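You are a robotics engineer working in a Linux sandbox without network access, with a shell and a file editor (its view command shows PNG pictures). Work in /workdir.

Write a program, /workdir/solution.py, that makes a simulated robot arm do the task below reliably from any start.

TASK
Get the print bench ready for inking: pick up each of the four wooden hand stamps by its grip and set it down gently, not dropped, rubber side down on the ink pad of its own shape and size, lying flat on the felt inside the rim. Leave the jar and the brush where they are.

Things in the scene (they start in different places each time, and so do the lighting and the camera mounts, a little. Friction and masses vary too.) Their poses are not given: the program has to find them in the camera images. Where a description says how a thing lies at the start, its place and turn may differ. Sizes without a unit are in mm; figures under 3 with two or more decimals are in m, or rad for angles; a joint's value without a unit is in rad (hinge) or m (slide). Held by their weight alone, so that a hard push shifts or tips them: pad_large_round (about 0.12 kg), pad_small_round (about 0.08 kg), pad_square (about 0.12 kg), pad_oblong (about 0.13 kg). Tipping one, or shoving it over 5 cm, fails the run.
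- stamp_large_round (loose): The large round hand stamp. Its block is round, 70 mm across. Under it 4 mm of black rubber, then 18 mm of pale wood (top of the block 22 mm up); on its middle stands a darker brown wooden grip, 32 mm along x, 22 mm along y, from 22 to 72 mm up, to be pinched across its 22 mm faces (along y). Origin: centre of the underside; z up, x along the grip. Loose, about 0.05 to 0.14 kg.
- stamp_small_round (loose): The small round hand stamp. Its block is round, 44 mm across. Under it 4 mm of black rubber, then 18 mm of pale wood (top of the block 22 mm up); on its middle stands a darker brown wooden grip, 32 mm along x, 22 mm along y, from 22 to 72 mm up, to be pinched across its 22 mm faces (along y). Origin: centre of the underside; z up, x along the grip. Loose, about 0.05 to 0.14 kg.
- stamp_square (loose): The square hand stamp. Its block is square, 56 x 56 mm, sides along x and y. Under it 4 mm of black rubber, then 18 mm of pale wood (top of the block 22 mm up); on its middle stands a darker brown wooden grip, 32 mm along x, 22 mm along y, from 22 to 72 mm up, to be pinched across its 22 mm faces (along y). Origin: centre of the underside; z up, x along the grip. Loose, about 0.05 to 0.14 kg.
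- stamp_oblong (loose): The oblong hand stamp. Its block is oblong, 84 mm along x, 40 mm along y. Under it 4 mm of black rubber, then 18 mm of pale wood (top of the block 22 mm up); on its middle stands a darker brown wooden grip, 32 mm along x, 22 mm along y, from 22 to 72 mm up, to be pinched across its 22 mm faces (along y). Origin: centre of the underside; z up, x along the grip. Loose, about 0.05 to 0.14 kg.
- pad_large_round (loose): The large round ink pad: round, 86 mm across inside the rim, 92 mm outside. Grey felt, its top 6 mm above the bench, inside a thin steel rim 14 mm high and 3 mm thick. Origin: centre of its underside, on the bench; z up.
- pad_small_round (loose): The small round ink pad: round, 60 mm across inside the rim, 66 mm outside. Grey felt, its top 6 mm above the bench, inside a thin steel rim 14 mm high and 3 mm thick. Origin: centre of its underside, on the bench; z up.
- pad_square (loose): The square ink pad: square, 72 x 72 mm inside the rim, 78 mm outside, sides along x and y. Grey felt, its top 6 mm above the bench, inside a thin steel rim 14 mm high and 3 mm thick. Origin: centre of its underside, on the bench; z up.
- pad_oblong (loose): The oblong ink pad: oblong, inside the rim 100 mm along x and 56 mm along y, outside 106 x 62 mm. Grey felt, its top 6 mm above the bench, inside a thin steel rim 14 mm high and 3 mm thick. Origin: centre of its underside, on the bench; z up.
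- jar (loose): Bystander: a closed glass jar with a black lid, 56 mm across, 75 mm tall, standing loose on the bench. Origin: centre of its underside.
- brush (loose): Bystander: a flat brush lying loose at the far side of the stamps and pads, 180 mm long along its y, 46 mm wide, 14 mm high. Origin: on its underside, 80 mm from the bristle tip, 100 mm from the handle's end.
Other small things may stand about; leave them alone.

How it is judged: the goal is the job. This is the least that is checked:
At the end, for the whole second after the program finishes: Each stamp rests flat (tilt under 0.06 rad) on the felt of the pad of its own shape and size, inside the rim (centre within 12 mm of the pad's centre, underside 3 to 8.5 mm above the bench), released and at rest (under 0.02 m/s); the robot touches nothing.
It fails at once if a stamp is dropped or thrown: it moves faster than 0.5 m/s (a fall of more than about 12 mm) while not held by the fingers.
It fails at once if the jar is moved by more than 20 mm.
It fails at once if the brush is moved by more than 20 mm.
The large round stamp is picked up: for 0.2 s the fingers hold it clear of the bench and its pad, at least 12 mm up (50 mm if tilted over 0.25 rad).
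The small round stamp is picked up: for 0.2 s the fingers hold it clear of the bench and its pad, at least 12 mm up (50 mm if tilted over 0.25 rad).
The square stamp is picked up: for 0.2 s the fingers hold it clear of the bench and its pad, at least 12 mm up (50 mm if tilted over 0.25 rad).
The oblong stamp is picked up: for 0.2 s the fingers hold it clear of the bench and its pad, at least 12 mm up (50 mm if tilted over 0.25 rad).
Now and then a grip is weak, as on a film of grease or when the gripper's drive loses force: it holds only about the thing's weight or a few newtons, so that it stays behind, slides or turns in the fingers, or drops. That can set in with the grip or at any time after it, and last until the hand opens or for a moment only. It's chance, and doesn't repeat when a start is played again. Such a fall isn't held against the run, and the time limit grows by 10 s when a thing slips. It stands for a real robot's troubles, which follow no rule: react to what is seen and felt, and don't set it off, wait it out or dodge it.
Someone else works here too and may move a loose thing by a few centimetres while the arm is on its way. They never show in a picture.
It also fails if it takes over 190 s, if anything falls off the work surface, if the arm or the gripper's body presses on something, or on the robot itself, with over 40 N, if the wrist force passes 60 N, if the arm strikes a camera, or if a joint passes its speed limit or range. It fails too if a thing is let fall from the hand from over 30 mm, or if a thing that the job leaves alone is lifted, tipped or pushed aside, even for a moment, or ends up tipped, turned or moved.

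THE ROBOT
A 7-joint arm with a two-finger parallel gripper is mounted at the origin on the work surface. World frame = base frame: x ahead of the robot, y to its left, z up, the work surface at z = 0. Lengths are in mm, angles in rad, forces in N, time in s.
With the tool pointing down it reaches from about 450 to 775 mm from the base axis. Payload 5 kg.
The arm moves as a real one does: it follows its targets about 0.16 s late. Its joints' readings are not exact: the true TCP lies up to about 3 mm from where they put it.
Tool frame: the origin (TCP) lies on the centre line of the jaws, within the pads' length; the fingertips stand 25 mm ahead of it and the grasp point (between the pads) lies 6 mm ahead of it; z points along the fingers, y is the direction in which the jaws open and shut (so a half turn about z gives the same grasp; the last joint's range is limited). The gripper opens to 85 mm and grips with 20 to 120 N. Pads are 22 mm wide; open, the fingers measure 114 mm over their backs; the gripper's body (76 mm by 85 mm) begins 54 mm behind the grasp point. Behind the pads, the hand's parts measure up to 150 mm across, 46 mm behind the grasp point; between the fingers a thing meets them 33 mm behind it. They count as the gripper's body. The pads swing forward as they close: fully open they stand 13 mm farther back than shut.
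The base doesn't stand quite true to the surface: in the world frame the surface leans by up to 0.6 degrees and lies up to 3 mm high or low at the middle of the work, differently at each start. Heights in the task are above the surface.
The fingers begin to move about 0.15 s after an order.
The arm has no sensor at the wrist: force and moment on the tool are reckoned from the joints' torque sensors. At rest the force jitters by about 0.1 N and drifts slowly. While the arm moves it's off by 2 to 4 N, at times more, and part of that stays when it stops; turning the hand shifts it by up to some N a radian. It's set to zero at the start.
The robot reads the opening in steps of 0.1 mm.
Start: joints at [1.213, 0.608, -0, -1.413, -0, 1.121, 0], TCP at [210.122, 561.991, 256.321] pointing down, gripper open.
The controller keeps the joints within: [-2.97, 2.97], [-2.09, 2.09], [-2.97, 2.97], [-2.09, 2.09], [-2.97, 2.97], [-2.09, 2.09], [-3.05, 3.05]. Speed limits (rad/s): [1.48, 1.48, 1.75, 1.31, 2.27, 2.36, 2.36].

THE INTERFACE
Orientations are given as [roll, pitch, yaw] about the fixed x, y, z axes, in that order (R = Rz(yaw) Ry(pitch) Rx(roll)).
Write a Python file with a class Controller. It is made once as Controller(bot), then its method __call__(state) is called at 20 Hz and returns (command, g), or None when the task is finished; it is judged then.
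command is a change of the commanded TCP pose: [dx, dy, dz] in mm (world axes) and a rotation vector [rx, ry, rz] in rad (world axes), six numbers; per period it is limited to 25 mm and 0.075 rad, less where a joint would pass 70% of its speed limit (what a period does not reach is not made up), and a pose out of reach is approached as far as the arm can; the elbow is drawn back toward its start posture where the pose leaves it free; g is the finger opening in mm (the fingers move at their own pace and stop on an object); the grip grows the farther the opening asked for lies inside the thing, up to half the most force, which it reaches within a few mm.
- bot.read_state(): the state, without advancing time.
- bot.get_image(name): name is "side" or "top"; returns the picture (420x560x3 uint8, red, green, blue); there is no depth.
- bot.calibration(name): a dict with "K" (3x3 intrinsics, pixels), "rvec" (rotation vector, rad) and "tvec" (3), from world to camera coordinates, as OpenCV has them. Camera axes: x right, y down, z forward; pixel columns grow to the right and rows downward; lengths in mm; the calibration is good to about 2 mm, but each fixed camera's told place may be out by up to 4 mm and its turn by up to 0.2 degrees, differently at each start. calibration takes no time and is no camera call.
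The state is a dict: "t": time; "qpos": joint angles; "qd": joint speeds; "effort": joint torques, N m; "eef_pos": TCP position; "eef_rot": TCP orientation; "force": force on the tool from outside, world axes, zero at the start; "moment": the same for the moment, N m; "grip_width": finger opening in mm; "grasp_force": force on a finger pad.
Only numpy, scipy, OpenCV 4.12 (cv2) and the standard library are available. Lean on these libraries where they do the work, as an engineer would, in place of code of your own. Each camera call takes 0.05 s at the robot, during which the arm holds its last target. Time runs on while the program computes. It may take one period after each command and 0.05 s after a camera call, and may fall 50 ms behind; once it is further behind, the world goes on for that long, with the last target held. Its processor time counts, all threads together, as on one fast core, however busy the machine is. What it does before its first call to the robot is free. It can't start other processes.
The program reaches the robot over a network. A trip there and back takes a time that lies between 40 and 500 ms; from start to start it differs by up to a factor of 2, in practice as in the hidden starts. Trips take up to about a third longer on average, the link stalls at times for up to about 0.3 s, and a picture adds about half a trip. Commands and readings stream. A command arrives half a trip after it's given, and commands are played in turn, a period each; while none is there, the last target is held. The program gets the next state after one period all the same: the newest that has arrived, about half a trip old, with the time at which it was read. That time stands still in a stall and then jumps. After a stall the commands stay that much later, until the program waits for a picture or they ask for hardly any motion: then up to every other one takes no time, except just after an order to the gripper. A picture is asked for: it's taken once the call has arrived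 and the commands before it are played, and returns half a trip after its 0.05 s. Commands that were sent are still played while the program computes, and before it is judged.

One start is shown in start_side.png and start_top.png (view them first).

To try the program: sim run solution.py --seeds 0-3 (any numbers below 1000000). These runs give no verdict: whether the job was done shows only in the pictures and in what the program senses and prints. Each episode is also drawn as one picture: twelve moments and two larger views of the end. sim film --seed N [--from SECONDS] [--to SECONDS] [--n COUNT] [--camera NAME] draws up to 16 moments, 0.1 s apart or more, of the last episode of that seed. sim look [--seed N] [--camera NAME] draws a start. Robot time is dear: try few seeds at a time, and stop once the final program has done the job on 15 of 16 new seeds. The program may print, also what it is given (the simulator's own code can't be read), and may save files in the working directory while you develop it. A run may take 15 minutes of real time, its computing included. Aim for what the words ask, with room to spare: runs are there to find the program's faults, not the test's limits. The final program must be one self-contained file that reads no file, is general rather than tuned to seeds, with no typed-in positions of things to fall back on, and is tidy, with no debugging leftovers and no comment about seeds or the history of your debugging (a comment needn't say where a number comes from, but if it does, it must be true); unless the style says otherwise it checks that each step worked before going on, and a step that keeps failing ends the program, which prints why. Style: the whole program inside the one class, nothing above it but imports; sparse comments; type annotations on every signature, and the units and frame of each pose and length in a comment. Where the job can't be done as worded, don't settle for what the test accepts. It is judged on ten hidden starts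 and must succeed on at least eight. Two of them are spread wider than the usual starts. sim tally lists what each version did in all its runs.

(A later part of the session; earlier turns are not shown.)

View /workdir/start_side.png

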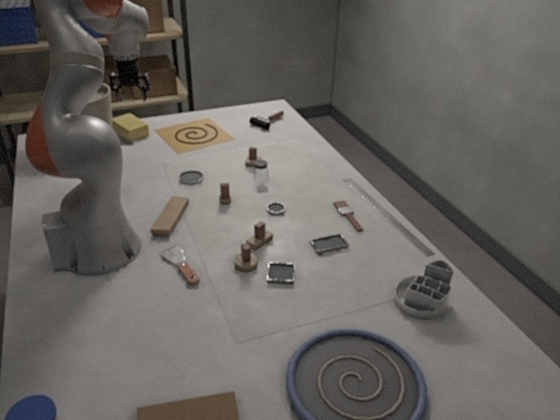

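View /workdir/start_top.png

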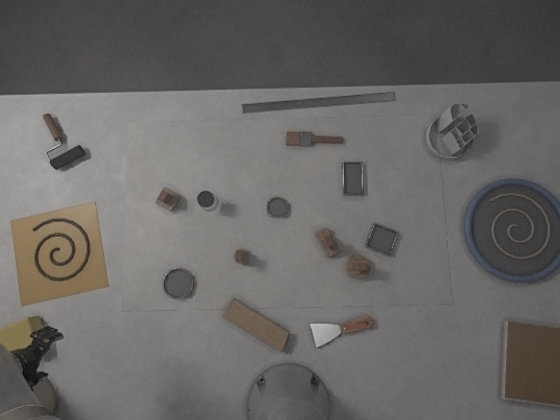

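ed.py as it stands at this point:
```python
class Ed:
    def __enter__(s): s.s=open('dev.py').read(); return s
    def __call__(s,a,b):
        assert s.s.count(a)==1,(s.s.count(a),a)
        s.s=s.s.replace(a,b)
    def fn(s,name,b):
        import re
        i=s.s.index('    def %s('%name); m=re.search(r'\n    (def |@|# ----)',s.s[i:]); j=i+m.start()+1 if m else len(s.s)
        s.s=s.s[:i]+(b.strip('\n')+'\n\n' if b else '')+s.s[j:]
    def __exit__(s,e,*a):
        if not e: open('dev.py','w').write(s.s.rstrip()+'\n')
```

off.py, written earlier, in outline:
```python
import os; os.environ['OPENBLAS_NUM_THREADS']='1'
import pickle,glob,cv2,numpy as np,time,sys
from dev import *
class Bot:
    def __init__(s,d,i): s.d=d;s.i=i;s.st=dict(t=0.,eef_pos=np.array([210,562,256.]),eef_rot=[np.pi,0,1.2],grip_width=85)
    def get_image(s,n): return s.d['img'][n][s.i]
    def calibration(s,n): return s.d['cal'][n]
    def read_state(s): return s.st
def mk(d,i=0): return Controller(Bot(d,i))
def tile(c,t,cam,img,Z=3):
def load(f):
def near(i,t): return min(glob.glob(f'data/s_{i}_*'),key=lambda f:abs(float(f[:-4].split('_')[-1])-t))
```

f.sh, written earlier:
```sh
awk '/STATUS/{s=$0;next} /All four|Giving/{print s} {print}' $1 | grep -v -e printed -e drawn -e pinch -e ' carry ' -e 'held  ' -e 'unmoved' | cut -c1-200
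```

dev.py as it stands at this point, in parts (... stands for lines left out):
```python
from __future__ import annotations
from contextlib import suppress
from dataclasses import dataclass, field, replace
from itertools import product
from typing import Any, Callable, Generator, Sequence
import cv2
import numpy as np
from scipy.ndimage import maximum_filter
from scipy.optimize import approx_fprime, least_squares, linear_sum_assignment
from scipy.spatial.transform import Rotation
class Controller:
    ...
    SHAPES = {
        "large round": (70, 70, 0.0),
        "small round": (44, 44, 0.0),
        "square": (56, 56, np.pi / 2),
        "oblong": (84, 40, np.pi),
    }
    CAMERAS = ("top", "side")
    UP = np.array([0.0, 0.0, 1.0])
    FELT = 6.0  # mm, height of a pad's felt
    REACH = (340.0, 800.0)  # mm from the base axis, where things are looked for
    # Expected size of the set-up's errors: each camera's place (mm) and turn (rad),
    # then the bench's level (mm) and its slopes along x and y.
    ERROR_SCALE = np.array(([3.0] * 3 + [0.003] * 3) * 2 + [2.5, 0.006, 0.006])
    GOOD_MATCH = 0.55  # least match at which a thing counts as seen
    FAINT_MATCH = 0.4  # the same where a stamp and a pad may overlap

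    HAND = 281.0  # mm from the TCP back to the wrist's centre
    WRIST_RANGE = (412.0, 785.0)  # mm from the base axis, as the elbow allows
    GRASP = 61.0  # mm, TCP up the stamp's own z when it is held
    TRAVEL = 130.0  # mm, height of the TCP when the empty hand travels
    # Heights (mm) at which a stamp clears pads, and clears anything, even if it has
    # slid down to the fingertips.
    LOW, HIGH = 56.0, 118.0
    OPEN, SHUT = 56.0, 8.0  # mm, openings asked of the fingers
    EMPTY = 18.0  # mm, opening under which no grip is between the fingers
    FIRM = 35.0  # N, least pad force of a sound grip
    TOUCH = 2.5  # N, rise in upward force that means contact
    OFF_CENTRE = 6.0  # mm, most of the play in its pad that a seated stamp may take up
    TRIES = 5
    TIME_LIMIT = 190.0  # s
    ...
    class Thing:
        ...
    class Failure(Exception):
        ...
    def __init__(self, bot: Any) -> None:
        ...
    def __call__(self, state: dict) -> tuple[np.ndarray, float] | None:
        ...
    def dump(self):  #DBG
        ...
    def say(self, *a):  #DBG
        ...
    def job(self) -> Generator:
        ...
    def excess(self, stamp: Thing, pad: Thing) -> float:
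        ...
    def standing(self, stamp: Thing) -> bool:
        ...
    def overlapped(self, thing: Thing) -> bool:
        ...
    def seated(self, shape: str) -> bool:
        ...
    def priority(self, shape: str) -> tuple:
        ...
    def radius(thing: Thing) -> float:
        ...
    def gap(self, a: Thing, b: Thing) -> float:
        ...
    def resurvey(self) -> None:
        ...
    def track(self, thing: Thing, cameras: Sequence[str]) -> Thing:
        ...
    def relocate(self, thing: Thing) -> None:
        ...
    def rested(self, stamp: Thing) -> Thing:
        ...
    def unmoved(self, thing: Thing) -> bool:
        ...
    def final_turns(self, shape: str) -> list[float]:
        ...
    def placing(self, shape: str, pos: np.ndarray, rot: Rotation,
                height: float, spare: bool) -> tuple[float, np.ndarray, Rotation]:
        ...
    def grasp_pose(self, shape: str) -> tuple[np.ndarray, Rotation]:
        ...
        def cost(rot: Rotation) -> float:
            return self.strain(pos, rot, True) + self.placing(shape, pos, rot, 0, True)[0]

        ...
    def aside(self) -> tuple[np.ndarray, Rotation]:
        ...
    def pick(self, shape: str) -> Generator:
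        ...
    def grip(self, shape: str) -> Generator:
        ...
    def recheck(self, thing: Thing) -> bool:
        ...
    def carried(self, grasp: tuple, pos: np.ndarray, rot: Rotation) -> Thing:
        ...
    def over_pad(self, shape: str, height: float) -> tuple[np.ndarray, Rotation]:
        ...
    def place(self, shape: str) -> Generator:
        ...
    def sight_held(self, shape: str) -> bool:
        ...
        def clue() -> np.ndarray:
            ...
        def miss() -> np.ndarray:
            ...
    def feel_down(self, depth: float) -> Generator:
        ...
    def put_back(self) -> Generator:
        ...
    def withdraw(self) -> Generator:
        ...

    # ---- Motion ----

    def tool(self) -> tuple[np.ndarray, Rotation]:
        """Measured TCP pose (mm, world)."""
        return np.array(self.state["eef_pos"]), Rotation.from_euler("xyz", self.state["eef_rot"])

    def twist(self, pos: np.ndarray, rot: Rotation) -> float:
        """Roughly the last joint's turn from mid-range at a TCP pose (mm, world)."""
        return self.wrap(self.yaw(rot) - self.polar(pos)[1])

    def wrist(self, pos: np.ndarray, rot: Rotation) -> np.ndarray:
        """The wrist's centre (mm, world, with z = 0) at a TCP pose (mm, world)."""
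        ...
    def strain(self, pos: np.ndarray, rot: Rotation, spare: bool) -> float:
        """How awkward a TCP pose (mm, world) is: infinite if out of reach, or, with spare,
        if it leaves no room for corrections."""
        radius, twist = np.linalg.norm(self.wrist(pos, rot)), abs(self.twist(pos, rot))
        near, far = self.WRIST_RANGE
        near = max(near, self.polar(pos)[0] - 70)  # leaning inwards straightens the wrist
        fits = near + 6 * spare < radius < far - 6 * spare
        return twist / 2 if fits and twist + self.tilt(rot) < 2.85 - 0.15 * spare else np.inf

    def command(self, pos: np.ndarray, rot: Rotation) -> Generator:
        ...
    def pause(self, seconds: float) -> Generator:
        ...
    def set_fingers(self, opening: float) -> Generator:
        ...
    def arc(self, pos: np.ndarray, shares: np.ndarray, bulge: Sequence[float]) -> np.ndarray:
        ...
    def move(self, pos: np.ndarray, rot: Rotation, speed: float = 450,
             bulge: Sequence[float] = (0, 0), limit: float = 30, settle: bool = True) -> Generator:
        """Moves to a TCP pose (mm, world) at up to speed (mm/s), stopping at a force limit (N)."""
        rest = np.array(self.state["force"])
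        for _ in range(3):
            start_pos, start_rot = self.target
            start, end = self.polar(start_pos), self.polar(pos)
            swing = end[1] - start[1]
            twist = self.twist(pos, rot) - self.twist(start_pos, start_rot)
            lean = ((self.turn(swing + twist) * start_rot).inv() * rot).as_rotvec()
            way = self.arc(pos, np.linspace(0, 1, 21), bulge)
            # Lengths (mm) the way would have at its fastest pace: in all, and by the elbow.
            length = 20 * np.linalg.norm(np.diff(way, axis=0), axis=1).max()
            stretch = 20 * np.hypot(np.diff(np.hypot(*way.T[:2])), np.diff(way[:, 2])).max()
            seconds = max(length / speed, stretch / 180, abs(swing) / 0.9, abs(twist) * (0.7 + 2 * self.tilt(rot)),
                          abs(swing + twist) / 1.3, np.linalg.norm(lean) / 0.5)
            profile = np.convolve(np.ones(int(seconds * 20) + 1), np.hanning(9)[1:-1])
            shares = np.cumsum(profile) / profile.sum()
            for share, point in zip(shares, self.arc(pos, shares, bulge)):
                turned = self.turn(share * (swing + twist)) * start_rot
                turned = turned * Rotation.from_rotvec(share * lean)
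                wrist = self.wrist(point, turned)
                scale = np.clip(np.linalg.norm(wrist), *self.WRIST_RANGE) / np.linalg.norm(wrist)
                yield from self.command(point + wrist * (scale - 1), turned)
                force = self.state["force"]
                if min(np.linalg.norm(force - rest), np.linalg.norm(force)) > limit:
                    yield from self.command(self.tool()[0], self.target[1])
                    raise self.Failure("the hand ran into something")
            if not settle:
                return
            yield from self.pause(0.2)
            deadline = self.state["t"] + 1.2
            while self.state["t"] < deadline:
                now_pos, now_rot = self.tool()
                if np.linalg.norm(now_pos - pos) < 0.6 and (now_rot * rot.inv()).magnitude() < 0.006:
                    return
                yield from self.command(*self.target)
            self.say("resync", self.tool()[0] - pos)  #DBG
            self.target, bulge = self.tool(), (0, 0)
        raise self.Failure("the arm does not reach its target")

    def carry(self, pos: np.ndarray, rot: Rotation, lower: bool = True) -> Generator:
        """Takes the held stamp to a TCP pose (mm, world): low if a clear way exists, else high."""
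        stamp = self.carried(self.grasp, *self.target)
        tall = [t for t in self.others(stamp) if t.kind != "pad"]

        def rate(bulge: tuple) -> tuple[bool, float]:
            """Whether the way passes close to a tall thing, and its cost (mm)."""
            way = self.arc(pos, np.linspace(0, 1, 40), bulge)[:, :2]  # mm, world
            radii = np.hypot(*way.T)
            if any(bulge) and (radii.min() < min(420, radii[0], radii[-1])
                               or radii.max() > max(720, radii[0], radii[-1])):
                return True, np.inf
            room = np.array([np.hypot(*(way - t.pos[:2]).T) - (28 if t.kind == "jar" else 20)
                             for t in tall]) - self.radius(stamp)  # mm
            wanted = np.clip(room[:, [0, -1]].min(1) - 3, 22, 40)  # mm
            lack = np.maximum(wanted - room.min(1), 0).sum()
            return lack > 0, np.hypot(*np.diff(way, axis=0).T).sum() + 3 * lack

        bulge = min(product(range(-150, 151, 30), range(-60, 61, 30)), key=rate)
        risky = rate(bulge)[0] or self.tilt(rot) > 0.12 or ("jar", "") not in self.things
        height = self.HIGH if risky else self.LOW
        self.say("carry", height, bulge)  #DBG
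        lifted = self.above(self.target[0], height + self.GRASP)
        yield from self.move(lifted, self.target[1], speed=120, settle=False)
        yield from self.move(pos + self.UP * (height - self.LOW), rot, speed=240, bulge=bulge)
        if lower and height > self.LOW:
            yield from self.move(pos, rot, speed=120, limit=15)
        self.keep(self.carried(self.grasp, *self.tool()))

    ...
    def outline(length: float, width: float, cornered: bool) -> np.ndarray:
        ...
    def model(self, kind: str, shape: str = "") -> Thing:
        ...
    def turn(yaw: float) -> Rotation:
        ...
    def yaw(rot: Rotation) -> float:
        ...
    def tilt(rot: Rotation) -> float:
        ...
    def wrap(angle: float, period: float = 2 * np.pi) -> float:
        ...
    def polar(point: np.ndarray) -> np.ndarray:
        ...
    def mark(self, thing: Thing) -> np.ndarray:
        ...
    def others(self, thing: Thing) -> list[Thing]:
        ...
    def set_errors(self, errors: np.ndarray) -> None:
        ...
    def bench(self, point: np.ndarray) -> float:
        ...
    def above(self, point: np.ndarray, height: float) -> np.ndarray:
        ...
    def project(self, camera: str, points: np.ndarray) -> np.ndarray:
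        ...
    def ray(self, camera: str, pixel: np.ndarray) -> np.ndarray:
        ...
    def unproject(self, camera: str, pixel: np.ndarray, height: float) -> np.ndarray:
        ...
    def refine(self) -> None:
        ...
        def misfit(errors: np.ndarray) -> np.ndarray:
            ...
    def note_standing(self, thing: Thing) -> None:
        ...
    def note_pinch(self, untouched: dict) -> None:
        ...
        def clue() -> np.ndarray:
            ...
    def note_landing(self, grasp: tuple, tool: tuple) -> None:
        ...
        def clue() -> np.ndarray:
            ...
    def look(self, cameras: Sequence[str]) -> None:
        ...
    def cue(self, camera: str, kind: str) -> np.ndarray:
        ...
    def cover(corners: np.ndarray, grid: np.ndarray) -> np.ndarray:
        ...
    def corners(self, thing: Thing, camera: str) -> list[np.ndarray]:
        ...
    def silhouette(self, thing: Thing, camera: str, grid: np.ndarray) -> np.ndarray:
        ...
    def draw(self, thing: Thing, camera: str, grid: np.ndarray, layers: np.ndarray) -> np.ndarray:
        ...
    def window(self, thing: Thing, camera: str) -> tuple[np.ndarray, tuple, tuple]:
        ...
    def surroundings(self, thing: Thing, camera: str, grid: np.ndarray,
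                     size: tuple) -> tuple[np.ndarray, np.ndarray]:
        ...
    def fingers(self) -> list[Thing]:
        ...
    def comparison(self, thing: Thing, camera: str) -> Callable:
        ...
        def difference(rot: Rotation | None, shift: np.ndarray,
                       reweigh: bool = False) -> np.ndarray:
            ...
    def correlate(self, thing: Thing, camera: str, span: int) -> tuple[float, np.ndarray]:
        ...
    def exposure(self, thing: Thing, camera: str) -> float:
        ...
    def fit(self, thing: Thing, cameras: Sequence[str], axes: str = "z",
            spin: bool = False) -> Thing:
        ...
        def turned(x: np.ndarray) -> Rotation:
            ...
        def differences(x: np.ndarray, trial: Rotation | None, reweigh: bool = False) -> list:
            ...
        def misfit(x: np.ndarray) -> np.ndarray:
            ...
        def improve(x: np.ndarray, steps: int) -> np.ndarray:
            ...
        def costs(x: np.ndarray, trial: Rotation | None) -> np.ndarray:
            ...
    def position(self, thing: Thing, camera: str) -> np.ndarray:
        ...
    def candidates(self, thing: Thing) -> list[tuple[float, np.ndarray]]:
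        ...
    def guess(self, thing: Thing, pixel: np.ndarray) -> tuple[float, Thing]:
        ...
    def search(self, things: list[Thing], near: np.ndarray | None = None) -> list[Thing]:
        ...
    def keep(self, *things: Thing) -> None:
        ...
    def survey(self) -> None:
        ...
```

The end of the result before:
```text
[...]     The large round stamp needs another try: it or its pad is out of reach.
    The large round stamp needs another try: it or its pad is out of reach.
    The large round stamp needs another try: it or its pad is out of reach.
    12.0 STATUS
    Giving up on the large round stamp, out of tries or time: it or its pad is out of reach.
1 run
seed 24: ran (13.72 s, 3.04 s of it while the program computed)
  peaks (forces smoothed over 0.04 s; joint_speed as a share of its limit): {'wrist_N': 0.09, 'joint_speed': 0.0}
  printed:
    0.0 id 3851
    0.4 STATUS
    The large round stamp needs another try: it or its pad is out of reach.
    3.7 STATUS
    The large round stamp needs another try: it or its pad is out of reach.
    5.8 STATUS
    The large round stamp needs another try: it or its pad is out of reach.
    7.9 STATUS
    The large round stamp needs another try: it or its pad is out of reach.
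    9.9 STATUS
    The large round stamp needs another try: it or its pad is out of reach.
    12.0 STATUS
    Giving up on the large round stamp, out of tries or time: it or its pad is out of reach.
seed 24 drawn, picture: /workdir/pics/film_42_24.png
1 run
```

```bash
cd /workdir; python3 - <<'E'
from ed import Ed
with Ed() as r:
    r("twist + self.tilt(rot)","twist + self.lean(rot)"); r("2 * self.tilt(rot)","2 * self.lean(rot)"); r("or self.tilt(rot) >","or self.lean(rot) >")
    r('''    def twist(self''','''    def lean(self, rot: Rotation) -> float:
        """Angle of a TCP orientation (world) from pointing straight down."""
        return np.pi - self.tilt(rot)

    def twist(self''')
    r('''            return self.strain(pos, rot, True) + self.placing(shape, pos, rot, 0, True)[0]
''','''            here = self.strain(pos, rot, spare=True)
            return here if np.isinf(here) else here + self.placing(shape, pos, rot, 0, True)[0]
''')
E
python3 - <<'E' &&
from off import *
d=pickle.load(open(near(3851,0),'rb'))
for n in(412.,450.):
    c=mk(d);c.survey();c.WRIST_RANGE=(n,785)
    for s in c.SHAPES: t=time.time();p,r=c.grasp_pose(s);print(s,c.polar(p),round(c.lean(r),2),round(c.twist(p,r),2),round(time.time()-t,2))
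E
{ sed 's/(412.0, 785.0)/(450.0, 785.0)/' dev.py > inj.py; sim run dev.py --seeds 24 > o1.txt; sh f.sh o1.txt; sim run inj.py --seeds 24 > o2.txt; cut -c1-180 o2.txt; }
```

```text
large round [437.34   0.35  59.39] 0.0 1.3 0.0
small round [550.39  -0.12  58.71] 0.0 -1.17 0.0
square [691.94  -0.46  57.66] 0.0 1.55 0.0
oblong [502.04  -0.72  56.51] 0.0 1.91 0.0
large round [437.34   0.35  59.39] 0.25 1.3 0.0
small round [550.39  -0.12  58.71] 0.0 -1.17 0.0
square [691.94  -0.46  57.66] 0.0 1.55 0.0
oblong [502.04  -0.72  56.51] 0.0 1.91 0.0
seed 24: ran (110.8 s, 5.51 s of it while the program computed)
  peaks (forces smoothed over 0.04 s; joint_speed as a share of its limit): {'wrist_N': 15.91, 'joint_speed': 0.66}; upsets: ['stamp_large_round was moved 35 mm at 2.5 s']
    0.0 id 3851
    5.7 MOVED stamp large round 0.93 [-31.13 -14.32  -0.21] -0.03
    21.1 touch 7.22 r 646.88 peak 14.15
    44.0 touch 7.2 r 591.08 peak 15.58
    67.6 touch 6.61 r 674.79 peak 14.56
    72.0 MOVED pad square 0.78 [-2.36 -6.75 -0.06] 0.02
    87.4 touch 6.57 r 676.93 peak 13.23
    104.4 touch 13.31 r 668.78 peak 7.48
    108.8 STATUS | large round e=2.0 h=6 t=0.00 m=0.77,0.73 | small round e=2.5 h=6 t=0.00 m=0.72,0.74 | square e=1.1 h=6 t=0.00 m=0.74,0.74 | oblong e=0.5 h=6 t=0.00 m=0.81,0.63
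    All four stamps are seen seated on their pads.
1 run
seed 24: ran (104.92 s, 4.2 s of it while the program computed)
  peaks (forces smoothed over 0.04 s; joint_speed as a share of its limit): {'wrist_N': 17.73, 'joint_speed': 0.64}; upsets: ['stamp_large_round was moved 35 mm at 2.7 s']
  printed:
    0.0 id 3851
    0.4 STATUS
    4.0 unmoved? stamp large round [-7.79  3.95] 0.0 0.95 1.0
    6.0 MOVED stamp large round 0.93 [-31.21 -14.47  -0.21] -0.03
    7.9 unmoved? stamp large round [-0.17  0.11] 0.0 0.95 1.0
    10.9 pinch [-1.02  1.04] 0.87 21.46 58.12
    10.9 carry 118.0 (-30, 0)
    16.4 held  0.93 [-0.44  0.16 -0.03] corr [ 0.23 -0.14  0.19]
    16.4 unmoved? pad large round [-0.07  0.  ] 0.0 0.93 0.89
    21.4 touch 7.09 r 647.25 peak 5.61
    26.4 STATUS | large round e=1.8 h=6 t=0.00 m=0.77,0.72
    31.0 unmoved? stamp small round [-0.17  0.52] 0.0 0.93 1.0
    34.0 pinch [ 0.07 -0.15] 0.82 21.46 58.01
    34.0 carry 56.0 (-90, 0)
    38.2 held  0.9 [ 0.11 -1.39 -2.63] corr [-0.    0.34  1.51]
    38.2 unmoved? pad small round [ 0.02 -0.12] 0.0 0.92 1.0
    44.1 touch 7.16 r 590.79 peak 13.43
    48.4 STATUS | large round e=1.7 h=6 t=0.00 m=0.76,0.71 | small round e=2.2 h=6 t=0.00 m=0.74,0.72
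    53.0 unmoved? stamp square [0.29 0.14] 0.03 0.94 1.0
    Poor grip on the square stamp: 21.9 mm, 13 N.
    60.5 pinch [-0.87  0.35] 0.89 21.31 58.38
    60.5 carry 118.0 (30, 0)
    67.1 held  0.92 [ 0.56 -0.48 -0.58] corr [-0.36  0.19  0.53]
    67.1 unmoved? pad square [ 0.18 -0.35] 0.02 0.92 0.63
    72.3 touch 6.63 r 674.57 peak 13.81
    76.7 STATUS | large round e=1.7 h=6 t=0.00 m=0.77,0.72 | small round e=2.4 h=6 t=0.00 m=0.75,0.74 | square e=0.4 h=6 t=0.00 m=0.75,0.75
    80.8 unmoved? stamp oblong [ 0.15 -0.02] 0.0 0.95 1.0
    Poor grip on the oblong stamp: 21.9 mm, 5 N.
    88.6 pinch [-0.26  0.02] 0.93 21.46 58.28
    88.6 carry 56.0 (0, 0)
    91.4 held  0.89 [-0.75  0.66  0.29] corr [ 0.38 -0.57 -0.1 ]
    91.4 unmoved? pad oblong [-0.26 -0.3 ] 0.0 0.93 0.86
    96.7 touch 6.5 r 676.92 peak 14.95
    102.9 STATUS | large round e=1.7 h=6 t=0.00 m=0.76,0.71 | small round e=2.3 h=6 t=0.00 m=0.72,0.75 | square e=0.6 h=6 t=0.00 m=0.77,0.75 | oblong e=0.4 h=6 t=0.00 m=0.82,0.64
    All four stamps are seen seated on their pads.
seed 24 drawn, picture: /workdir/pics/film_44_24.png
1 run
```

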